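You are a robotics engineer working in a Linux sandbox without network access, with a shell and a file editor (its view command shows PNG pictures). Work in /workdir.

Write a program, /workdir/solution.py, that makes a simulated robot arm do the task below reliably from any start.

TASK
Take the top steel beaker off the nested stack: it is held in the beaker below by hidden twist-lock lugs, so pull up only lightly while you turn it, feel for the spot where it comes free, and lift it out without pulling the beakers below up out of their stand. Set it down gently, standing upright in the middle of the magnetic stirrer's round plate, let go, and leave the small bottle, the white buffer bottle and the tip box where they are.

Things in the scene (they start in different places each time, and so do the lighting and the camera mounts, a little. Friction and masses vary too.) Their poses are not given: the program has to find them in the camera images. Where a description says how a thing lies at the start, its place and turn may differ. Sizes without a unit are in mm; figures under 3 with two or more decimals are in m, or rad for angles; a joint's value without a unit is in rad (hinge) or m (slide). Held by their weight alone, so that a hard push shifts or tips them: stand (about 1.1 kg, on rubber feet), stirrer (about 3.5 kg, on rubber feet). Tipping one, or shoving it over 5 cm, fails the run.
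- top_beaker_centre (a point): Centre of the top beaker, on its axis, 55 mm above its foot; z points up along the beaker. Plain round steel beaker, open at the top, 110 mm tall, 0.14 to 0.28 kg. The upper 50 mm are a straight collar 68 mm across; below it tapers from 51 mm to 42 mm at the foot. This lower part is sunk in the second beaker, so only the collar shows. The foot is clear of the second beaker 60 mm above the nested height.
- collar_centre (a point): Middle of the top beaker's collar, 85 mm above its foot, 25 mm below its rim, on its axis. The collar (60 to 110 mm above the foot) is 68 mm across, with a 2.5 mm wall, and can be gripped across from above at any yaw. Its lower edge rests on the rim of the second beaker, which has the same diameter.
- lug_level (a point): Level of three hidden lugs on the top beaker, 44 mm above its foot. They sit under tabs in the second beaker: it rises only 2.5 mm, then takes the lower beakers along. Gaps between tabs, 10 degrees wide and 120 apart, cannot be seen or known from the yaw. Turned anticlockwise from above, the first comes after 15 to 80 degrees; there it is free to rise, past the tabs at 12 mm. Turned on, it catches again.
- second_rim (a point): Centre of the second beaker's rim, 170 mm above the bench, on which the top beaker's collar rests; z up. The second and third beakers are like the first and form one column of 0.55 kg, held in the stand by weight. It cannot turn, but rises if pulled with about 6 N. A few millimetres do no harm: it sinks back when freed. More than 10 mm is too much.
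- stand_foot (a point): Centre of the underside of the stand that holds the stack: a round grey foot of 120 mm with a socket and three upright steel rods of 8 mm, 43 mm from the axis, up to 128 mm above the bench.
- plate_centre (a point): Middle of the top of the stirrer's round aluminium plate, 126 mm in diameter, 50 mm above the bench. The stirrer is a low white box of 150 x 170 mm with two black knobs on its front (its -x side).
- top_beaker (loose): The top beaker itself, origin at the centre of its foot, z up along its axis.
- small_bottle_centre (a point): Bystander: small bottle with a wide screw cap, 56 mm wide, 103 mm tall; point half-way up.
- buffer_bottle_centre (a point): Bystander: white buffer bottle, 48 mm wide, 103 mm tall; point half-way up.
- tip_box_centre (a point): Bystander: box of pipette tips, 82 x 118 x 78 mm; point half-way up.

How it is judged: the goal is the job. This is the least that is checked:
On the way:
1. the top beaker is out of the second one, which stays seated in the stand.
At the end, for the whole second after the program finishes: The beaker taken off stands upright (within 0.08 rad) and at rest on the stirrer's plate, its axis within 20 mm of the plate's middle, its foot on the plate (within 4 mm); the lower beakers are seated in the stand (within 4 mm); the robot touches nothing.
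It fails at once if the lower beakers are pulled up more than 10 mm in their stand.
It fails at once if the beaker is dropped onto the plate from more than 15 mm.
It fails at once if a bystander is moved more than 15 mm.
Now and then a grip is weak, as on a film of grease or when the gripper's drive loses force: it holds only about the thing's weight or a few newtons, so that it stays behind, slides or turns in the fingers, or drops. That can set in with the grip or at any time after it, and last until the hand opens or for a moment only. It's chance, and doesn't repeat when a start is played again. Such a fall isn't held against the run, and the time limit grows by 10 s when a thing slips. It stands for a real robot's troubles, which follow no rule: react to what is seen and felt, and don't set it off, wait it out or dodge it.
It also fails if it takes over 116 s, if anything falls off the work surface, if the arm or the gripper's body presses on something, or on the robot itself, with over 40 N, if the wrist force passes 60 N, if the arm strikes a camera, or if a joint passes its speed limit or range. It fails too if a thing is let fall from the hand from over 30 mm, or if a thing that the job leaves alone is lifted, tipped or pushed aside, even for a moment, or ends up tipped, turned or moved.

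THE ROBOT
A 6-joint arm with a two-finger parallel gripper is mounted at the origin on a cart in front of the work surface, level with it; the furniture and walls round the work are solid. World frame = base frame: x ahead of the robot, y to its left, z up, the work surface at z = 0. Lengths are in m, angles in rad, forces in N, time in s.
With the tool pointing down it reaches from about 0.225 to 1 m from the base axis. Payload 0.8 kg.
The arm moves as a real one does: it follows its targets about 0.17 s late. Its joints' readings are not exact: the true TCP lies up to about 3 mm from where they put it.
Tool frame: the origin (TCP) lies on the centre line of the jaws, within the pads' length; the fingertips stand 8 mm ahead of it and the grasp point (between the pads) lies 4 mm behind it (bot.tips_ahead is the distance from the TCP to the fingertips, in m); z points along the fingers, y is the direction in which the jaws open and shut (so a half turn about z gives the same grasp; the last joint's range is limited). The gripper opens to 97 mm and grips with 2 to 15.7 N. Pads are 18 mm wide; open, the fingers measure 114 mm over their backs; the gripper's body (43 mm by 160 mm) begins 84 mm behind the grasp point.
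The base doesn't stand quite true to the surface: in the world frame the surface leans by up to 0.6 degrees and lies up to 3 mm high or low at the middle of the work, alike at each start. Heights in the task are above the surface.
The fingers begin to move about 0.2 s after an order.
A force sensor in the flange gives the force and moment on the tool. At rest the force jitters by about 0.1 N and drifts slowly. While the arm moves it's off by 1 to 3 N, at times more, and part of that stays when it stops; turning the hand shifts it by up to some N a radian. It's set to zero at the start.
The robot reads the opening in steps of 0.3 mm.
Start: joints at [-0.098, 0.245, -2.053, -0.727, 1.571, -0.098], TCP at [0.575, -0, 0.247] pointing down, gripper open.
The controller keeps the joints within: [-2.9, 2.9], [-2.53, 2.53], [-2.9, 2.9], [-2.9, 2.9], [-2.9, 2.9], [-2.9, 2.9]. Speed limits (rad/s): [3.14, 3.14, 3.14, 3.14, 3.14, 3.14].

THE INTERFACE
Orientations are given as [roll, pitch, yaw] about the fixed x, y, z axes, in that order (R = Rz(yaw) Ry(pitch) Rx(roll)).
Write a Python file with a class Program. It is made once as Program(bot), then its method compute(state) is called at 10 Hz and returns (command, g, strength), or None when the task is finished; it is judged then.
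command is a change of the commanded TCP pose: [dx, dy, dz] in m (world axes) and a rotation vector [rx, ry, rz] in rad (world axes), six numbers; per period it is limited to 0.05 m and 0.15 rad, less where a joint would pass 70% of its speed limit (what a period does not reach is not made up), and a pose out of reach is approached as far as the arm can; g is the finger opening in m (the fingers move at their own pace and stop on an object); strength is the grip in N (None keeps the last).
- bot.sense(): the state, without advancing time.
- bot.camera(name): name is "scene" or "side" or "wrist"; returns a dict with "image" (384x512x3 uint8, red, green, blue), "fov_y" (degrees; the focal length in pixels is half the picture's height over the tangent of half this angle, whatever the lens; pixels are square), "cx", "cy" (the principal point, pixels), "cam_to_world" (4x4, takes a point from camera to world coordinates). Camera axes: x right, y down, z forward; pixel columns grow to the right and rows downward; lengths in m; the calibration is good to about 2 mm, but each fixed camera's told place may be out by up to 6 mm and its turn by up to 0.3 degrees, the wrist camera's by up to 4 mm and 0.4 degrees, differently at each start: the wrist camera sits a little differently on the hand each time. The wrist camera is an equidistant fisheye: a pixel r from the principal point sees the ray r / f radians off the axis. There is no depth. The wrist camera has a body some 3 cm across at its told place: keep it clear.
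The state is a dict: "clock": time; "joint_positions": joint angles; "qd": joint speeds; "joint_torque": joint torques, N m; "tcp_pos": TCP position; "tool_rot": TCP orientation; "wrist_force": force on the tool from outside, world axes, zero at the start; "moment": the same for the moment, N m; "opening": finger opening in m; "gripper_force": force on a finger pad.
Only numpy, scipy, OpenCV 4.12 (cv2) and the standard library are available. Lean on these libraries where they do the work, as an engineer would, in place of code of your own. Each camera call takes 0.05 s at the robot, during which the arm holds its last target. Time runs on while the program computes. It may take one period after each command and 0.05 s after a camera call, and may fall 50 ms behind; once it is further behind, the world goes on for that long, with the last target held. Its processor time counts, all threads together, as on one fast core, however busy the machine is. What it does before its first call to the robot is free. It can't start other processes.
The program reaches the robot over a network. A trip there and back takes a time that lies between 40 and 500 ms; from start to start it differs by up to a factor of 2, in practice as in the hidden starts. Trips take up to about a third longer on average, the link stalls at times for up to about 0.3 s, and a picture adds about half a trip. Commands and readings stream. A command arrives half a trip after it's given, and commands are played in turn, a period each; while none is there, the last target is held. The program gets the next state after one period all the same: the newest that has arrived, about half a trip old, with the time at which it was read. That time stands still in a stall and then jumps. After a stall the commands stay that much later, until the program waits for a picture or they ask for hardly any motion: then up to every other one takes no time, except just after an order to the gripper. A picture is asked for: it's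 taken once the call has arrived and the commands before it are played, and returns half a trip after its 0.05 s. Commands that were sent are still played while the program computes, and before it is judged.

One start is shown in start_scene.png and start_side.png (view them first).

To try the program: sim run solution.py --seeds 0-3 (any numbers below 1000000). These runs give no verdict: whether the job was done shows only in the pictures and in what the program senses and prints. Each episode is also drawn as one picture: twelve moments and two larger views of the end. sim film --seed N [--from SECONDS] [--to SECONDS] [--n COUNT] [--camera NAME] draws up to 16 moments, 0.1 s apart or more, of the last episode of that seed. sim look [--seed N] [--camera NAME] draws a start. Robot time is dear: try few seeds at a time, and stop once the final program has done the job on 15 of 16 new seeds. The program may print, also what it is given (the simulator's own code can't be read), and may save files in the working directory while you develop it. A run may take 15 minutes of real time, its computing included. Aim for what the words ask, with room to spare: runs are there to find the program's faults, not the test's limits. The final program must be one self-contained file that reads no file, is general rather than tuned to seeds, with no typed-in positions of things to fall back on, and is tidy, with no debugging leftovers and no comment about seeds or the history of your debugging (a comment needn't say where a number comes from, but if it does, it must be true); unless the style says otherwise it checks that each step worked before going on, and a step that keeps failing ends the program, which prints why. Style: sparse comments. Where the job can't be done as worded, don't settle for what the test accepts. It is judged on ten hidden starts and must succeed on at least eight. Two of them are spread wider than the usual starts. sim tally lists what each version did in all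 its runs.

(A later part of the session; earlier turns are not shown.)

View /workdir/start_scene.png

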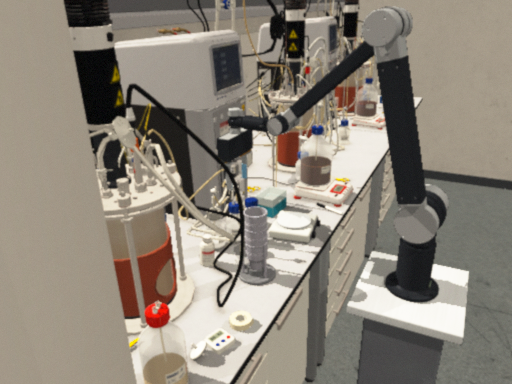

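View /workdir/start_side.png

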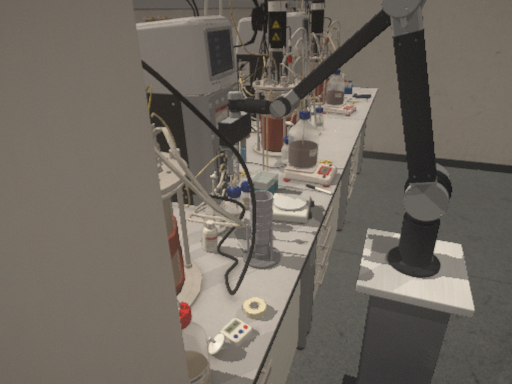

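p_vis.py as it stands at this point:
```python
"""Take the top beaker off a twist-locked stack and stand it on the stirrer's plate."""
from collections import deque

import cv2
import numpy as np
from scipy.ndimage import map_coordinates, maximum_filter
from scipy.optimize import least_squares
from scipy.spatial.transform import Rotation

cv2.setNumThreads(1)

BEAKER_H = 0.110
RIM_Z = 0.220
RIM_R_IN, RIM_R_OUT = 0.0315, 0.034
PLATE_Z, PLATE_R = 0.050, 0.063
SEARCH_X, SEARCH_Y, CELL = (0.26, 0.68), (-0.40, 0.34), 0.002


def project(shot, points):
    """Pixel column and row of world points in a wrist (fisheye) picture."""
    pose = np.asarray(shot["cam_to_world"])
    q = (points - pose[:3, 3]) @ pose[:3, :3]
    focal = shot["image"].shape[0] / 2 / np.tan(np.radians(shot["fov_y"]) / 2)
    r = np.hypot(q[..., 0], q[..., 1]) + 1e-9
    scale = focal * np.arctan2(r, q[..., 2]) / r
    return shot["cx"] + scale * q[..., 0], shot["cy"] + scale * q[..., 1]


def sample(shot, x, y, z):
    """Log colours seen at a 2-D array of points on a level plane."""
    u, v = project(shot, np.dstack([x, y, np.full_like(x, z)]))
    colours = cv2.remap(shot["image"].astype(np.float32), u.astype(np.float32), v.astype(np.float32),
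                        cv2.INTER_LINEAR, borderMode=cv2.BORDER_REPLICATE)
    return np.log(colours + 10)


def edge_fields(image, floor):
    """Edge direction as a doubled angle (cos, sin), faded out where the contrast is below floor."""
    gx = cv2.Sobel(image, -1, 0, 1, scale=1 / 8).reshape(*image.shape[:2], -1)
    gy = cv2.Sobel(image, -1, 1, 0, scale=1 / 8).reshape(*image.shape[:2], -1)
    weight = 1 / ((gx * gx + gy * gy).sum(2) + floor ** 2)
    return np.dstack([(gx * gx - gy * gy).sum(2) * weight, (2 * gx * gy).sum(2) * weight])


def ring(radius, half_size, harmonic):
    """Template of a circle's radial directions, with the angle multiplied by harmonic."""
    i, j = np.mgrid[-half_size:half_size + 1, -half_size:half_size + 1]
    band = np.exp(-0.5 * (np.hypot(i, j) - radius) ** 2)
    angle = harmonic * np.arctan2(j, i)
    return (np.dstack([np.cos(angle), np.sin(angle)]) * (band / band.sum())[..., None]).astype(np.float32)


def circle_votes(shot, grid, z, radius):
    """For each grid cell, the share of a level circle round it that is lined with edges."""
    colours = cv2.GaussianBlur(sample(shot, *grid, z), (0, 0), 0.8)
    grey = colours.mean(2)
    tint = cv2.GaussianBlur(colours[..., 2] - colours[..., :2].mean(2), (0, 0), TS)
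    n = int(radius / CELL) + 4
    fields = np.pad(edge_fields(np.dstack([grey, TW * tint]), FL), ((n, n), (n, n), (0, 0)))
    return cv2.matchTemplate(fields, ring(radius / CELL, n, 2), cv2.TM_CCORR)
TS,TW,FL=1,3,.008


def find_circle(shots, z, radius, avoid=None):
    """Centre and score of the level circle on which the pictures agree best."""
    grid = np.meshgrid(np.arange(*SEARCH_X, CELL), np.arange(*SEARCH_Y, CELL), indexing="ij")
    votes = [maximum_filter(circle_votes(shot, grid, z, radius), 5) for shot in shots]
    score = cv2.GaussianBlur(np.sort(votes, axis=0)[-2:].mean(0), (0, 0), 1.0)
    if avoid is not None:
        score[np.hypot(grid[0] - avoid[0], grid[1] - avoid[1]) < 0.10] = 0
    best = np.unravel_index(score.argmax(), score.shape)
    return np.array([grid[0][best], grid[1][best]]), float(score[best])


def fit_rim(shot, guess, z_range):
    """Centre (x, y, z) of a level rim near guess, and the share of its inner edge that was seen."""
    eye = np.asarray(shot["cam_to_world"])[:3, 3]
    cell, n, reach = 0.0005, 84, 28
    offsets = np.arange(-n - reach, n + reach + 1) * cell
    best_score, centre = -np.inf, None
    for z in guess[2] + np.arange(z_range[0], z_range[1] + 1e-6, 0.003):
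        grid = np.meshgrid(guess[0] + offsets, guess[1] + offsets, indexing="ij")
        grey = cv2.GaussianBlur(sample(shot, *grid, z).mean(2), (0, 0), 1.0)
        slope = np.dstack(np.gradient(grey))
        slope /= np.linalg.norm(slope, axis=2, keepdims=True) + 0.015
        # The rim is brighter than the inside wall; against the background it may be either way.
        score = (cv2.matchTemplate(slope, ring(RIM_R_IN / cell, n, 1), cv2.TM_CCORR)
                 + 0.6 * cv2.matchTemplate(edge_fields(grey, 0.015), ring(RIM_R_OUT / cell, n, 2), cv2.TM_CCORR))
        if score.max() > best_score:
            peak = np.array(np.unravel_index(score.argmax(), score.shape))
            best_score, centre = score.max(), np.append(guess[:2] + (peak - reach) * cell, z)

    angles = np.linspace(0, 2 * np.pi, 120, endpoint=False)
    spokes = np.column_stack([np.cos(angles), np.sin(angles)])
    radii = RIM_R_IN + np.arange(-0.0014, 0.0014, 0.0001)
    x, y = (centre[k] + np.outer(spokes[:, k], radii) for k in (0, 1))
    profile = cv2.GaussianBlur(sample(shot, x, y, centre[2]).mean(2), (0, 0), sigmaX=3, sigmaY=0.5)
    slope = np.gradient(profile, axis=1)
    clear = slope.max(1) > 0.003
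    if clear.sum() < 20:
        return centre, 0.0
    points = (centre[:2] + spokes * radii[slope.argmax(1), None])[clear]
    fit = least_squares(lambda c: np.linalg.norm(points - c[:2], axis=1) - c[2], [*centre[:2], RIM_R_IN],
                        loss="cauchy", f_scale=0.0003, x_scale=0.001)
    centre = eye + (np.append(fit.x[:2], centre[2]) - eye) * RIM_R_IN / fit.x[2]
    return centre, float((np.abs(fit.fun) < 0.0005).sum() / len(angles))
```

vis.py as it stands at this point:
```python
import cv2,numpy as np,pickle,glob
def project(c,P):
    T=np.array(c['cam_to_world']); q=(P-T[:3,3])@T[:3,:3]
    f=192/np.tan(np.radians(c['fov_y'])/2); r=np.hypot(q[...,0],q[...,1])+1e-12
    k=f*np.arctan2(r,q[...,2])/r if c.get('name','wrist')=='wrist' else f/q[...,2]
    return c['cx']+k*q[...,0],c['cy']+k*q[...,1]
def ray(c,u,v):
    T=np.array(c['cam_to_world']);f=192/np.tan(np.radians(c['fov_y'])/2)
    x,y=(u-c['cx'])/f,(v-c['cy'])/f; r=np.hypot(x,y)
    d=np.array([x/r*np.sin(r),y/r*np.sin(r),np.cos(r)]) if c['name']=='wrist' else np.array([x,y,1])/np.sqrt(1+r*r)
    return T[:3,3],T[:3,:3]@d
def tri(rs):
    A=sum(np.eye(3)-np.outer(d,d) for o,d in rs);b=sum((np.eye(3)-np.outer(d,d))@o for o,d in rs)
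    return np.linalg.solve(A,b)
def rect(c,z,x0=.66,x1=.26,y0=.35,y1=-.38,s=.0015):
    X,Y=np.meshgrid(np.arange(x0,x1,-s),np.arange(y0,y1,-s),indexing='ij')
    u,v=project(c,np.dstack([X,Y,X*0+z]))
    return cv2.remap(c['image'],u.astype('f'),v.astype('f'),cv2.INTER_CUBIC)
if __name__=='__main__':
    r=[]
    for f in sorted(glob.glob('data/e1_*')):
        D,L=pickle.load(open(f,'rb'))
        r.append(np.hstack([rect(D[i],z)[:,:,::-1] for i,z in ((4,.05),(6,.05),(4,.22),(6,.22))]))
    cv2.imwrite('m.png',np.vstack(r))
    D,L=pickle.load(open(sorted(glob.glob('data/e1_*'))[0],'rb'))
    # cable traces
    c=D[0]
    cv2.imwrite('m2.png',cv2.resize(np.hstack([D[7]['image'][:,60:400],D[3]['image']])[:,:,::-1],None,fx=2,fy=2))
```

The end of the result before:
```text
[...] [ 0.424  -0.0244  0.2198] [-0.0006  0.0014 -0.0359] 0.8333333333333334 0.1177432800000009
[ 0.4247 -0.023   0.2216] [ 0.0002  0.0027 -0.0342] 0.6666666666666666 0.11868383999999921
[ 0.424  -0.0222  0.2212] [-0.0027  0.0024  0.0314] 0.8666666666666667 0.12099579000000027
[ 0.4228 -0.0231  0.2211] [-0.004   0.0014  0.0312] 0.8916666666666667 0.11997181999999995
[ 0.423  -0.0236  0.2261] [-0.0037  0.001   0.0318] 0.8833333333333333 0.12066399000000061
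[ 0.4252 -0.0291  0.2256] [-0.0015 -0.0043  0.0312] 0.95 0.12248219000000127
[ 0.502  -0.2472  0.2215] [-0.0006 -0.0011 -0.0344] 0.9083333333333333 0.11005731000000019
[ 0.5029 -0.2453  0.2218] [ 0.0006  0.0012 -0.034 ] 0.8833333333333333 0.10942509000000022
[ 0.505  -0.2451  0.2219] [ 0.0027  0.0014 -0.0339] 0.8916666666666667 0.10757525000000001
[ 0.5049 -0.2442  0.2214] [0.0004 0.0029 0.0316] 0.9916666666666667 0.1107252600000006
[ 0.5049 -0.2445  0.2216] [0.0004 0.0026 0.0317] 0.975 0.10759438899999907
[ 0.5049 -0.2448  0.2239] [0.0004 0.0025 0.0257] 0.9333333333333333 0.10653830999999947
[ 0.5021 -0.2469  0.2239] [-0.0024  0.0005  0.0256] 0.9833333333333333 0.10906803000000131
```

```bash
cd /workdir; python3 - <<'E'
s=open('p_vis.py').read()
s=s.replace('(0, 0), TS)','(0, 0), 1.0)').replace('TW * tint]), FL)','8 * tint]), 0.012)').replace('TS,TW,FL=1,3,.008\n','')
a=s.index('BEAKER_H'); b=s.index('def project')
s=s[:a]+'''PERIOD = 0.1
BEAKER_H, NESTED_DEPTH, COLLAR_D = 0.110, 0.060, 0.068
RIM_Z, RIM_R_IN, RIM_R_OUT = 0.220, 0.0315, 0.034
PLATE_Z, PLATE_R = 0.050, 0.063

SEARCH_X, SEARCH_Y, CELL = (0.26, 0.68), (-0.40, 0.34), 0.002
TRAVEL_Z = 0.35
VIEWPOINTS = [(0.42, 0.08), (0.42, -0.04), (0.42, -0.16), (0.48, -0.22), (0.48, 0.02), (0.36, 0.12)]
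MIN_CIRCLE_SCORE, MIN_RIM_SHARE = 0.62, 0.4

OPEN, SHUT, GRIP_FORCE = 0.097, 0.045, 15.7
GRIP_DEPTH = 0.031          # TCP below the rim
START_YAW, END_YAW = -0.8, 0.95
TURN_RATE = np.radians(4.5)
TURN_LEAD = np.radians(4.0)  # how far an order may run ahead of the newest reading
GAP_ENTRY = np.radians(3.5)  # from the edge of a gap to well inside it
CAUGHT_PULL = 4.8           # more than the top beaker weighs, less than the whole stack
FREED_DROP = 2.7            # half the weight of the lower beakers
PRELOAD = 0.002
PAST_TABS = 0.017
MAX_SLIP = 0.003
MAX_TRIES = 5


class Failure(Exception):
    """A step failed for good."""


class Dropped(Exception):
    """The beaker has left the fingers."""


'''+s[b:]
open('p_vis.py','w').write(s)
E
cat > p_ctl.py <<'E'


class Program:
    def __init__(self, bot):
        self.bot = bot
        self.state = bot.sense()
        self.history = deque([self.state], maxlen=30)
        self.target = np.array(self.state["tcp_pos"])
        self.target_yaw = self.yaw
        self.jaws = OPEN
        self.holding = False
        self.steps = self.run()

    def compute(self, state):
        if state["clock"] > self.state["clock"]:
            self.state = state
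            self.history.append(state)
        try:
            return next(self.steps, None)
        except Failure as reason:
            print(f"Stopped: {reason}")
            return None

    # Sensing

    @property
    def tcp(self):
        return np.array(self.state["tcp_pos"])

    @property
    def yaw(self):
        return self.state["tool_rot"][2]

    def recent(self, key, count):
        return np.median([state[key] for state in list(self.history)[-count:]], axis=0)

    def force_z(self, count=3):
        return self.recent("wrist_force", count)[2]

    def see_rim(self, guess, z_range):
        """Centre of the beaker's rim near guess, or None if it isn't there."""
        for _ in range(2):
            shot = self.bot.camera("wrist")
            rim, share = fit_rim(shot, np.asarray(guess), z_range)
            yield self.order()
            if share >= MIN_RIM_SHARE:
                return rim
        return None

    def rim_in_hand(self):
        """The held beaker's rim, relative to the TCP."""
        tcp = self.tcp
        rim = yield from self.see_rim(tcp + [0, 0, GRIP_DEPTH], (-0.036, 0.009))
        if rim is None:
            raise Failure("the beaker can't be seen between the fingers")
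        return rim - tcp

    # Motion

    def order(self, shift=(0, 0, 0), turn=0.0):
        if self.holding and self.state["opening"] < COLLAR_D - 0.010:
            raise Dropped
        self.target = self.target + shift
        self.target_yaw += turn
        return [*shift, 0.0, 0.0, turn], self.jaws, GRIP_FORCE

    def wait(self, periods):
        for _ in range(periods):
            yield self.order()

    def settle(self):
        for _ in range(50):
            yield self.order()
            if (np.linalg.norm(self.tcp - self.target) < 0.0025 and abs(self.yaw - self.target_yaw) < 0.006
                    and np.abs(self.state["qd"]).max() < 0.01):
                return
        raise Failure("the arm doesn't reach its target")

    def move(self, goal, yaw=None, speed=0.16, force_limit=15.0):
        """Smooth straight move that gives up if the hand meets something."""
        start, start_yaw, start_force = self.target, self.target_yaw, self.recent("wrist_force", 3)
        shift = np.asarray(goal) - start
        turn = 0.0 if yaw is None else yaw - start_yaw
        periods = int(np.ceil(max(np.linalg.norm(shift) / speed, abs(turn), 0.5) / PERIOD))
        for u in np.linspace(0, 1, periods + 1)[1:]:
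            if np.linalg.norm(self.recent("wrist_force", 3) - start_force) > force_limit:
                yield self.order(self.tcp - self.target, self.yaw - self.target_yaw)
                raise Failure("unexpected contact while moving")
            u = u * u * (3 - 2 * u)
            yield self.order(start + u * shift - self.target, start_yaw + u * turn - self.target_yaw)

    def move_z(self, z, **options):
        yield from self.move([*self.target[:2], z], **options)

    def creep_z(self, z, lead, felt):
        """Creep to height z, never more than lead ahead of the readings. True if felt() stops it first."""
        direction = np.sign(z - self.target[2])
        for _ in range(200):
            if felt():
                return True
            if direction * (z - self.tcp[2]) < 0.001:
                return False
            room = min(lead - direction * (self.target[2] - self.tcp[2]), direction * (z - self.target[2]))
            yield self.order((0, 0, direction * np.clip(room, 0, lead / 5)))
        raise Failure("the arm is stuck")

    def release(self):
        self.holding = False
        self.jaws = OPEN
        for _ in range(40):
            yield self.order()
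            if self.state["opening"] > OPEN - 0.005:
                return
        raise Failure("the gripper doesn't open")

    # Steps of the job

    def survey(self, search):
        """Take pictures from more and more viewpoints until search(pictures) gives a result."""
        yield from self.move_z(TRAVEL_Z - 0.04)
        shots = []
        for viewpoint in VIEWPOINTS:
            yield from self.move([*viewpoint, TRAVEL_Z], yaw=0.0)
            yield from self.wait(4)
            shots.append(self.bot.camera("wrist"))
            found = search(shots) if len(shots) >= 3 else None
            if found is not None:
                return found
        return None

    @staticmethod
    def search_stack_and_plate(shots):
        stack, stack_score = find_circle(shots, RIM_Z, (RIM_R_IN + RIM_R_OUT) / 2)
        plate, plate_score = find_circle(shots, PLATE_Z, PLATE_R, avoid=stack)
        return (stack, plate) if min(stack_score, plate_score) >= MIN_CIRCLE_SCORE else None

    def centre_over(self, guess):
        """The rim's centre, from two hand turns so that the camera's mounting error cancels."""
        rows, seen = [], []
        for yaw in (-START_YAW, START_YAW):
            yield from self.move(guess + [0, 0, 0.035], yaw=yaw)
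            yield from self.wait(5)
            rim = yield from self.see_rim(guess, (-0.015, 0.015))
            if rim is None:
                raise Failure("the beaker's rim isn't where it was first seen")
            c, s = np.cos(yaw), np.sin(yaw)
            rows += [[1, 0, c, -s], [0, 1, s, c]]
            seen.append(rim)
        solution = np.linalg.solve(rows, np.ravel(np.array(seen)[:, :2]))
        if np.linalg.norm(solution[2:]) > 0.010:
            raise Failure("the two views of the rim disagree")
        return np.append(solution[:2], np.mean(seen, axis=0)[2])

    def grip(self, rim):
        """Grip the collar. Returns the vertical force read just before, with the hand empty."""
        point = rim - [0, 0, GRIP_DEPTH]
        for _ in range(3):
            # Arriving from below takes up the joints' slack in the direction of the pull.
            yield from self.move(point - [0, 0, 0.004], speed=0.07, force_limit=8.0)
            yield from self.move(point)
            yield from self.wait(4)
            yield from self.settle()
            yield from self.wait(3)
            empty = self.force_z(5)
            self.jaws = SHUT
            for _ in range(30):
                yield self.order()
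                if self.state["opening"] < COLLAR_D + 0.004 and np.ptp(
                        [state["opening"] for state in list(self.history)[-3:]]) < 0.0005:
                    break
            if abs(self.state["opening"] - COLLAR_D) < 0.004:
                self.holding = True
                return empty
            yield from self.release()
        raise Failure("the fingers don't close on the collar")

    def pull(self, top, caught):
        """Rise slowly to top. True if the lugs catch first; they are then left lightly loaded."""
        while (yield from self.creep_z(top, PRELOAD, lambda: self.force_z() < caught)):
            contact = self.recent("tcp_pos", 3)[2]
            yield self.order((0, 0, max(contact + PRELOAD - self.target[2], 0)))
            yield from self.wait(4)
            yield from self.settle()
            yield from self.wait(4)
            if self.force_z(5) < caught:
                return True
        return False

    def turn_to_gap(self):
        """Turn anticlockwise until the load lets go. Returns the loaded force, or None if it never does."""
        loaded, torque = self.force_z(5), self.recent("moment", 5)[2]
        for _ in range(500):
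            if self.force_z() > loaded + FREED_DROP:
                goal = self.recent("tool_rot", 3)[2] + GAP_ENTRY
                break
            if self.recent("moment", 3)[2] < torque - 0.12:
                # The lugs have run into the far side of a gap.
                goal = self.yaw - 1.5 * GAP_ENTRY
                break
            if self.yaw > END_YAW:
                return None
            # The sensor's offsets wander as the hand turns, but slowly.
            loaded += np.clip(self.force_z(5) - loaded, -0.03, 0.03)
            torque += np.clip(self.recent("moment", 5)[2] - torque, -0.002, 0.002)
            yield self.order(turn=np.clip(self.yaw + TURN_LEAD - self.target_yaw, 0, TURN_RATE * PERIOD))
        else:
            raise Failure("the hand doesn't turn")
        yield self.order(turn=goal - self.target_yaw)
        yield from self.wait(3)
        yield from self.settle()
        return loaded

    def unlock_and_lift(self, rim, empty):
        """True once the beaker is clear of the stack; False, with the beaker put back, for a new grip."""
        base = self.target[2]
        depth = (yield from self.rim_in_hand())[2]
        caught = empty - CAUGHT_PULL
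        slip = 0.0
        for _ in range(6):
            is_caught = yield from self.pull(base + PAST_TABS, caught)
            if self.target[2] > base + 0.0075:
                slip = depth - (yield from self.rim_in_hand())[2]
                if slip > MAX_SLIP:
                    break
            if not is_caught:
                if (yield from self.creep_z(base + NESTED_DEPTH + 0.018, 0.008 + 0.012,
                                            lambda: self.force_z() < caught - 1.5)):
                    break
                slip = depth - (yield from self.rim_in_hand())[2]
                if slip > MAX_SLIP:
                    break
                return True
            loaded = yield from self.turn_to_gap()
            if loaded is None:
                break
            caught = loaded + FREED_DROP
        print(f"Not free yet (slipped {slip * 1000:.0f} mm): taking a new grip")
        yield from self.set_down(base + slip, margin=0.0)
        return False

    def set_down(self, z, margin):
        """Lower the held beaker until it is borne, with the TCP expected within margin of z."""
        hanging = self.force_z(5)

        def borne():
            return self.force_z() > hanging + 2.5

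        touched = False
        if self.target[2] > z + margin + 0.002:
            touched = yield from self.creep_z(z + margin, 0.008, borne)
        if margin and not touched:
            touched = yield from self.creep_z(z - margin - 0.003, 0.0018, borne)
        if touched:
            yield self.order((0, 0, self.tcp[2] - self.target[2]))
        yield from self.wait(3)

    def place(self, plate, rim_z):
        """Stand the held beaker on the plate, where its rim should come to rim_z, and let go."""
        yield from self.move([*plate, self.target[2]], yaw=0.0)
        yield from self.move_z(rim_z - GRIP_DEPTH + 0.022, speed=0.11)
        yield from self.settle()
        depth = (yield from self.rim_in_hand())[2]
        for _ in range(2):
            yield from self.set_down(rim_z - depth, margin=0.006)
            depth = (yield from self.rim_in_hand())[2]
            if abs(self.tcp[2] + depth - rim_z) < 0.009:
                yield from self.release()
                yield from self.move_z(rim_z + 0.035, speed=0.07)
                yield from self.wait(5)
                return
        raise Failure("the beaker doesn't come down onto the plate")

    def run(self):
        found = yield from self.survey(self.search_stack_and_plate)
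        if found is None:
            raise Failure("the stack and the stirrer's plate weren't both found")
        stack, plate = found
        yield from self.settle()
        self.target = self.tcp
        rim = np.append(stack, RIM_Z)
        placed = None
        for _ in range(MAX_TRIES):
            try:
                rim = yield from self.centre_over(rim)
                if placed is None:
                    placed = np.append(plate, rim[2] - RIM_Z + PLATE_Z + BEAKER_H)
                empty = yield from self.grip(rim)
                if not (yield from self.unlock_and_lift(rim, empty)):
                    yield from self.release()
                    yield from self.move_z(rim[2] + 0.035)
                    continue
                yield from self.place(plate, placed[2])
                rim = yield from self.see_rim(placed, (-0.012, 0.012))
                if rim is not None and np.linalg.norm(rim[:2] - plate) < 0.012:
                    print("The beaker stands on the plate")
                    return
                raise Failure("not seen on plate")
            except Dropped:
                yield from self.release()
                yield from self.wait(20)
                yield from self.survey(lambda s: 1)
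                raise Failure("dropped")
        raise Failure("the beaker didn't come free")
E
cat > p_dev.py <<'E'

import pickle,time,os
np.set_printoptions(precision=4,suppress=True,linewidth=200)
_P=Program; _fr=fit_rim; _fc=find_circle; LOG=[]; CUR=[None]
def fit_rim(shot,g,zr):
    r=_fr(shot,g,zr); st=CUR[0].state; shot['fit']=(g,zr,r); shot['tag']=CUR[0].tag(); LOG.append('%.1f rim %s rel %s %.2f'%(st['clock'],r[0],r[0]-st['tcp_pos'],r[1])); return r
def find_circle(*a,**k):
    r=_fc(*a,**k); LOG.append('circle %s %.2f'%r); return r
class Bot:
    def __init__(s,b): s.b=b; s.D=[]; s.tips_ahead=b.tips_ahead
    def sense(s): return s.b.sense()
    def camera(s,n):
        c=s.b.camera(n); c['st']=CUR[0].state; s.D.append(c); return c
class Program(_P):
    def __init__(s,bot):
        CUR[0]=s; s.L=[]; super().__init__(Bot(bot))
    def tag(s):
        import sys
        f=sys._getframe(); n=[]
        while f: n.append(f.f_code.co_name); f=f.f_back
        return n
    def order(s,*a,**k):
        n=s.tag(); s.t=next((x for x in n if x in('survey','centre_over','grip','pull','turn_to_gap','set_down','place','release','unlock_and_lift','recover')),'run')
        return super().order(*a,**k)
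    def compute(s,st):
        r=super().compute(st); s.L.append(dict(st,p=s.target.copy(),yaw=s.target_yaw,tag=s.t))
        if r is None:
            n='/workdir/data/r_%d.pk'%(time.time()*1000); pickle.dump((s.bot.D,s.L,LOG),open(n,'wb')); print(n)
        return r
E
cat > mk.sh <<'E'
cat p_vis.py p_ctl.py > solution.py; cat solution.py p_dev.py > dev.py
E
cat > rep.py <<'E'
import pickle,sys,numpy as np,itertools
np.set_printoptions(precision=2,suppress=True,linewidth=200)
for f in sys.argv[1:]:
    D,L,LOG=pickle.load(open(f,'rb')); print(f); print('\n'.join('   '+l for l in LOG))
    for k,g in itertools.groupby(L,lambda l:l['tag']):
        g=list(g);F=np.array([l['wrist_force'] for l in g]);M=np.array([l['moment'] for l in g])
        print('  %-16s t%5.1f z %.1f>%.1f yaw %.1f>%.1f Fz %.1f>%.1f [%.1f %.1f] Mz[%.2f %.2f] Mxy %.2f gf %.1f'%(k,g[0]['clock'],g[0]['tcp_pos'][2]*1e3,g[-1]['tcp_pos'][2]*1e3,np.degrees(g[0]['tool_rot'][2]),np.degrees(g[-1]['tool_rot'][2]),F[0,2],F[-1,2],F[:,2].min(),F[:,2].max(),M[:,2].min(),M[:,2].max(),np.abs(M[:,:2]).max(),min(l['gripper_force'] for l in g)))
E
sh mk.sh; sim run dev.py --seeds 0-3 | tee out.txt; python3 rep.py $(grep -o '/workdir/data/r_.*pk' out.txt)
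```

```text
seed 0: ran (48.95 s, 1.18 s of it while the program computed)
  peaks (forces smoothed over 0.04 s; joint_speed as a share of its limit): {'wrist_N': 10.29, 'joint_speed': 0.47}
  printed:
    The beaker stands on the plate
    /workdir/data/r_1799222386446.pk
seed 1: ran (57.93 s, 1.21 s of it while the program computed)
  peaks (forces smoothed over 0.04 s; joint_speed as a share of its limit): {'wrist_N': 12.54, 'joint_speed': 0.45}
  printed:
    The beaker stands on the plate
    /workdir/data/r_1799222393473.pk
seed 2: ran (60.89 s, 1.24 s of it while the program computed)
  peaks (forces smoothed over 0.04 s; joint_speed as a share of its limit): {'wrist_N': 11.27, 'joint_speed': 0.47}
  printed:
    The beaker stands on the plate
    /workdir/data/r_1799222395504.pk
seed 3: ran (54.55 s, 1.19 s of it while the program computed)
  peaks (forces smoothed over 0.04 s; joint_speed as a share of its limit): {'wrist_N': 14.85, 'joint_speed': 0.47}
  printed:
    The beaker stands on the plate
    /workdir/data/r_1799222388175.pk
seed 0 drawn, picture: /workdir/pics/film_10_0.png
seed 1 drawn, picture: /workdir/pics/film_10_1.png
seed 2 drawn, picture: /workdir/pics/film_10_2.png
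seed 3 drawn, picture: /workdir/pics/film_10_3.png
4 run
/workdir/data/r_1799222386446.pk
   circle [ 0.424 -0.026] 0.85
   circle [ 0.464 -0.24 ] 0.78
   8.0 rim [ 0.4262 -0.0258  0.2203] rel [-0.0001  0.0072 -0.0401] 0.77
   11.0 rim [ 0.4251 -0.0235  0.2223] rel [ 0.0011  0.0026 -0.0327] 0.61
   15.5 rim [ 0.4236 -0.0234  0.2217] rel [-0.0031  0.0007  0.0314] 0.84
   29.6 rim [ 0.4229 -0.0246  0.2382] rel [-0.0038 -0.0004  0.0315] 0.88
   33.0 rim [ 0.4233 -0.0245  0.2994] rel [-0.0035 -0.0004  0.0313] 0.82
   37.2 rim [ 0.4602 -0.2421  0.1829] rel [-0.0042 -0.0018  0.0299] 0.78
   43.3 rim [ 0.4614 -0.2424  0.162 ] rel [-0.0035 -0.0018  0.0309] 0.93
   46.5 rim [ 0.4608 -0.2423  0.1612] rel [-0.0033 -0.0021 -0.0332] 0.80
  survey           t  0.0 z 245.7>350.8 yaw 0.0>-0.0 Fz 0.0>0.0 [-1.8 0.5] Mz[-0.01 0.01] Mxy 0.04 gf 0.0
  run              t  5.5 z 350.7>350.7 yaw -0.1>-0.1 Fz 1.2>1.2 [1.2 1.2] Mz[0.01 0.01] Mxy 0.01 gf 0.0
  centre_over      t  6.4 z 350.8>255.0 yaw 0.0>-44.1 Fz -0.5>-0.6 [-1.0 1.5] Mz[-0.04 0.05] Mxy 0.17 gf 0.0
  grip             t 11.8 z 255.0>190.3 yaw -45.8>-45.8 Fz -0.8>-0.3 [-0.8 0.8] Mz[-0.05 -0.03] Mxy 0.22 gf 0.0
  unlock_and_lift  t 15.5 z 190.3>190.3 yaw -45.8>-45.8 Fz -0.5>-0.5 [-0.5 -0.5] Mz[-0.03 -0.03] Mxy 0.11 gf 15.7
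  pull             t 16.4 z 190.3>194.6 yaw -45.8>-45.8 Fz -0.4>-8.9 [-9.5 -0.0] Mz[-0.05 -0.03] Mxy 0.57 gf 15.7
  turn_to_gap      t 19.1 z 194.6>195.6 yaw -45.8>-25.3 Fz -8.8>-3.1 [-9.3 -2.4] Mz[-0.07 0.03] Mxy 0.36 gf 15.7
  pull             t 24.5 z 195.6>206.3 yaw -25.2>-25.1 Fz -3.0>-3.3 [-3.9 -2.3] Mz[-0.04 -0.01] Mxy 0.62 gf 15.7
  unlock_and_lift  t 29.6 z 206.6>268.2 yaw -25.1>-25.1 Fz -3.6>-3.0 [-3.6 -2.7] Mz[-0.03 -0.01] Mxy 0.16 gf 15.7
  place            t 33.9 z 268.2>153.0 yaw -25.1>0.0 Fz -2.8>-2.8 [-4.0 -1.4] Mz[-0.02 0.01] Mxy 0.10 gf 15.7
  set_down         t 38.1 z 152.3>131.1 yaw 0.0>0.0 Fz -1.9>7.6 [-3.2 7.6] Mz[-0.01 0.01] Mxy 0.47 gf 15.7
  place            t 43.3 z 131.1>131.1 yaw 0.0>0.0 Fz 9.3>9.3 [9.3 9.3] Mz[-0.00 -0.00] Mxy 0.52 gf 15.7
  release          t 44.2 z 131.1>130.6 yaw 0.0>0.0 Fz 9.7>0.7 [0.7 10.1] Mz[-0.01 0.00] Mxy 0.49 gf 0.0
  place            t 45.0 z 130.3>190.6 yaw 0.0>-0.0 Fz 0.1>-1.6 [-1.6 0.1] Mz[-0.01 0.01] Mxy 0.03 gf 0.0
  run              t 46.5 z 194.4>196.3 yaw -0.0>-0.0 Fz -1.0>-0.3 [-1.0 -0.3] Mz[0.00 0.01] Mxy 0.01 gf 0.0
/workdir/data/r_1799222393473.pk
   circle [ 0.502 -0.246] 0.86
   circle [0.462 0.072] 0.92
   7.7 rim [ 0.5022 -0.247   0.2218] rel [ 0.0021 -0.0027 -0.0343] 0.93
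   10.6 rim [ 0.5051 -0.2451  0.2221] rel [ 0.0031  0.0009 -0.0329] 0.89
   15.1 rim [ 0.5047 -0.2444  0.2215] rel [0.0001 0.003  0.0306] 0.94
   37.9 rim [ 0.5018 -0.2464  0.2382] rel [-0.0026  0.0015  0.0313] 1.00
   41.4 rim [ 0.502  -0.246   0.2993] rel [-0.0026  0.0019  0.031 ] 0.97
   46.2 rim [0.4598 0.0742 0.1835] rel [-0.0024  0.0026  0.03  ] 0.97
   52.4 rim [0.4618 0.074  0.1612] rel [-0.0016  0.0022  0.0311] 1.00
   55.6 rim [0.4615 0.0739 0.161 ] rel [-0.0003  0.0022 -0.0348] 0.89
  survey           t  0.0 z 245.7>350.7 yaw -0.0>-0.1 Fz 0.0>-1.3 [-1.7 1.9] Mz[-0.00 0.02] Mxy 0.04 gf 0.0
  run              t  5.5 z 350.6>350.6 yaw -0.1>-0.1 Fz -0.1>-0.1 [-0.1 -0.1] Mz[0.02 0.02] Mxy 0.03 gf 0.0
  centre_over      t  6.2 z 350.8>255.0 yaw 0.0>-44.6 Fz 0.3>-0.4 [-1.0 1.5] Mz[-0.04 0.04] Mxy 0.03 gf 0.0
  grip             t 11.4 z 255.0>190.9 yaw -45.8>-45.8 Fz 0.1>-0.2 [-0.4 1.4] Mz[-0.05 -0.03] Mxy 0.08 gf 0.0
  unlock_and_lift  t 15.1 z 190.9>190.9 yaw -45.8>-45.8 Fz -0.1>-0.1 [-0.1 -0.1] Mz[-0.04 -0.04] Mxy 0.08 gf 15.7
  pull             t 16.0 z 190.9>195.3 yaw -45.8>-45.8 Fz -0.0>-7.9 [-8.1 0.5] Mz[-0.05 -0.04] Mxy 0.20 gf 15.7
  turn_to_gap      t 18.7 z 195.3>196.6 yaw -45.8>14.8 Fz -7.9>-2.0 [-8.5 -2.0] Mz[-0.08 0.14] Mxy 0.21 gf 15.7
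  pull             t 32.9 z 196.6>206.6 yaw 14.8>14.8 Fz -2.2>-2.2 [-2.8 -1.1] Mz[0.01 0.02] Mxy 0.02 gf 15.7
  unlock_and_lift  t 37.9 z 207.0>268.3 yaw 14.8>14.8 Fz -2.3>-1.8 [-2.8 -1.8] Mz[0.01 0.03] Mxy 0.01 gf 15.7
  place            t 42.3 z 268.8>153.6 yaw 14.8>-0.0 Fz -1.8>-1.8 [-3.0 -0.6] Mz[-0.01 0.02] Mxy 0.05 gf 15.7
  set_down         t 47.1 z 152.9>130.1 yaw 0.0>-0.0 Fz -1.7>9.5 [-2.0 9.5] Mz[-0.02 0.01] Mxy 0.56 gf 15.7
  place            t 52.4 z 130.1>130.1 yaw -0.0>-0.0 Fz 9.9>9.9 [9.9 9.9] Mz[-0.02 -0.02] Mxy 0.60 gf 15.7
  release          t 53.3 z 130.0>129.0 yaw -0.0>-0.0 Fz 12.6>0.2 [0.2 12.7] Mz[-0.02 0.00] Mxy 0.50 gf 0.0
  place            t 54.1 z 128.9>192.3 yaw -0.0>-0.0 Fz 0.1>-0.1 [-0.6 0.6] Mz[-0.01 0.01] Mxy 0.01 gf 0.0
  run              t 55.6 z 195.8>196.9 yaw -0.0>-0.0 Fz -0.4>-0.2 [-0.4 -0.2] Mz[0.01 0.02] Mxy 0.01 gf 0.0
/workdir/data/r_1799222395504.pk
   circle [0.516 0.098] 0.86
   circle [ 0.452 -0.198] 0.90
   9.1 rim [0.5174 0.0988 0.2176] rel [ 0.0036  0.0052 -0.0383] 0.98
   12.0 rim [0.5154 0.1045 0.2172] rel [-0.0006  0.0066 -0.0378] 0.81
   16.9 rim [0.5157 0.1047 0.2193] rel [-0.0034  0.0021  0.0329] 0.90
   39.7 rim [0.5148 0.1009 0.236 ] rel [-0.0043 -0.0017  0.0336] 0.97
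   43.5 rim [0.5148 0.101  0.297 ] rel [-0.0043 -0.0017  0.0336] 0.99
   48.5 rim [ 0.4475 -0.1994  0.1811] rel [-0.0052 -0.0011  0.0319] 1.00
   54.6 rim [ 0.4492 -0.1994  0.16  ] rel [-0.0039 -0.001   0.033 ] 0.99
   58.2 rim [ 0.4488 -0.2     0.1589] rel [-0.0034 -0.0021 -0.0291] 0.97
  survey           t  0.0 z 245.7>350.9 yaw -0.0>0.0 Fz 0.0>0.1 [-1.6 1.0] Mz[-0.01 0.01] Mxy 0.05 gf 0.0
  run              t  5.7 z 350.8>350.8 yaw -0.0>-0.0 Fz 0.8>0.8 [0.8 0.8] Mz[0.01 0.01] Mxy 0.02 gf 0.0
  centre_over      t  6.6 z 350.8>255.0 yaw 0.0>-40.7 Fz -0.3>-0.2 [-1.2 1.6] Mz[-0.01 0.01] Mxy 0.02 gf 0.0
  grip             t 12.9 z 255.0>186.4 yaw -45.8>-45.8 Fz 0.2>0.1 [-0.6 0.7] Mz[-0.01 0.01] Mxy 0.05 gf 0.0
  unlock_and_lift  t 16.9 z 186.4>186.4 yaw -45.8>-45.8 Fz -0.1>-0.1 [-0.1 -0.1] Mz[-0.00 -0.00] Mxy 0.04 gf 15.7
  pull             t 18.1 z 186.4>190.8 yaw -45.8>-45.8 Fz -0.2>-8.1 [-8.8 0.8] Mz[-0.01 0.01] Mxy 0.26 gf 15.7
  turn_to_gap      t 21.1 z 190.8>192.2 yaw -45.8>8.4 Fz -8.3>-2.1 [-8.6 -1.5] Mz[-0.04 0.15] Mxy 0.24 gf 15.7
  pull             t 34.2 z 192.2>202.3 yaw 8.4>8.3 Fz -2.3>-2.5 [-3.0 -1.6] Mz[-0.00 0.01] Mxy 0.01 gf 15.7
  unlock_and_lift  t 39.7 z 202.5>263.5 yaw 8.3>8.3 Fz -2.5>-2.1 [-3.2 -1.6] Mz[-0.01 0.01] Mxy 0.02 gf 15.7
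  place            t 44.6 z 264.4>149.2 yaw 8.3>0.0 Fz -2.2>-1.5 [-3.4 -0.9] Mz[-0.01 0.01] Mxy 0.10 gf 15.7
  set_down         t 49.6 z 148.4>127.0 yaw -0.0>0.0 Fz -1.9>7.7 [-2.4 7.7] Mz[-0.01 0.01] Mxy 0.36 gf 15.7
  place            t 54.6 z 126.9>126.9 yaw 0.0>0.0 Fz 8.5>8.5 [8.5 8.5] Mz[-0.01 -0.01] Mxy 0.40 gf 15.7
  release          t 55.7 z 126.9>126.0 yaw 0.0>0.0 Fz 11.2>0.3 [-0.4 11.6] Mz[-0.02 0.00] Mxy 0.42 gf 0.0
  place            t 56.7 z 125.9>177.5 yaw 0.0>0.0 Fz -0.4>-0.2 [-0.4 0.5] Mz[-0.01 0.01] Mxy 0.01 gf 0.0
  run              t 58.2 z 188.0>192.4 yaw 0.0>0.0 Fz -0.6>-0.7 [-0.7 -0.6] Mz[-0.01 -0.00] Mxy 0.01 gf 0.0
/workdir/data/r_1799222388175.pk
   circle [ 0.486 -0.222] 0.84
   circle [0.424 0.076] 0.92
   7.6 rim [ 0.4868 -0.2228  0.2224] rel [ 0.0027 -0.0022 -0.0341] 0.82
   10.5 rim [ 0.4862 -0.2235  0.2231] rel [ 0.0002 -0.0014 -0.0319] 0.72
   14.8 rim [ 0.4855 -0.2234  0.2229] rel [-0.0006 -0.0003  0.0312] 0.87
   35.1 rim [ 0.4861 -0.2235  0.2396] rel [-0.0001 -0.0007  0.0318] 0.82
   38.4 rim [ 0.4859 -0.2237  0.3006] rel [-0.0004 -0.0009  0.0315] 0.82
   43.1 rim [0.4235 0.0754 0.1845] rel [-0.0007 -0.0002  0.0302] 0.78
   49.2 rim [0.4256 0.0751 0.1621] rel [-0.     -0.0007  0.0313] 0.87
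   52.3 rim [0.4253 0.0753 0.1621] rel [ 0.0018 -0.0004 -0.0345] 0.72
  survey           t  0.0 z 245.7>350.7 yaw -0.0>-0.1 Fz 0.0>0.1 [-2.0 1.3] Mz[-0.01 0.01] Mxy 0.04 gf 0.0
  run              t  5.5 z 350.6>350.6 yaw -0.1>-0.1 Fz -0.8>-0.8 [-0.8 -0.8] Mz[0.00 0.00] Mxy 0.03 gf 0.0
  centre_over      t  6.1 z 350.8>255.0 yaw 0.0>-44.8 Fz -0.3>-0.5 [-1.8 0.5] Mz[-0.01 0.01] Mxy 0.03 gf 0.0
  grip             t 11.2 z 255.0>191.7 yaw -45.8>-45.9 Fz -0.3>-0.9 [-1.1 0.4] Mz[-0.01 0.01] Mxy 0.17 gf 0.0
  unlock_and_lift  t 14.8 z 191.7>191.7 yaw -45.9>-45.9 Fz -0.7>-0.7 [-0.7 -0.7] Mz[0.00 0.00] Mxy 0.04 gf 15.7
  pull             t 15.8 z 191.7>195.9 yaw -45.9>-45.9 Fz -0.8>-8.2 [-8.4 -0.7] Mz[-0.01 0.01] Mxy 0.27 gf 15.7
  turn_to_gap      t 18.3 z 196.0>197.3 yaw -45.9>5.1 Fz -8.1>-2.4 [-8.8 -1.8] Mz[-0.04 0.07] Mxy 0.33 gf 15.7
  pull             t 30.4 z 197.3>207.3 yaw 5.2>5.3 Fz -2.6>-3.0 [-3.3 -2.0] Mz[-0.01 0.01] Mxy 0.14 gf 15.7
  unlock_and_lift  t 35.1 z 207.9>269.1 yaw 5.3>5.3 Fz -2.9>-2.7 [-3.0 -2.1] Mz[-0.01 0.01] Mxy 0.02 gf 15.7
  place            t 39.2 z 269.6>154.4 yaw 5.2>-0.0 Fz -3.0>-2.4 [-3.2 -0.7] Mz[-0.01 0.00] Mxy 0.06 gf 15.7
  set_down         t 44.0 z 153.7>130.8 yaw 0.0>-0.0 Fz -2.1>9.5 [-2.7 9.5] Mz[-0.04 0.00] Mxy 0.69 gf 15.7
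  place            t 49.2 z 130.8>130.8 yaw -0.0>-0.0 Fz 10.5>10.5 [10.5 10.5] Mz[-0.03 -0.03] Mxy 0.73 gf 15.7
  release          t 50.0 z 130.8>129.6 yaw -0.0>-0.0 Fz 14.3>-0.6 [-0.6 14.4] Mz[-0.04 0.01] Mxy 0.68 gf 0.0
  place            t 50.8 z 129.5>191.4 yaw -0.0>-0.0 Fz -0.2>-0.7 [-1.3 0.2] Mz[-0.01 0.01] Mxy 0.02 gf 0.0
  run              t 52.3 z 196.5>197.7 yaw -0.0>-0.0 Fz -0.8>-0.9 [-0.9 -0.8] Mz[-0.01 0.00] Mxy 0.01 gf 0.0
```

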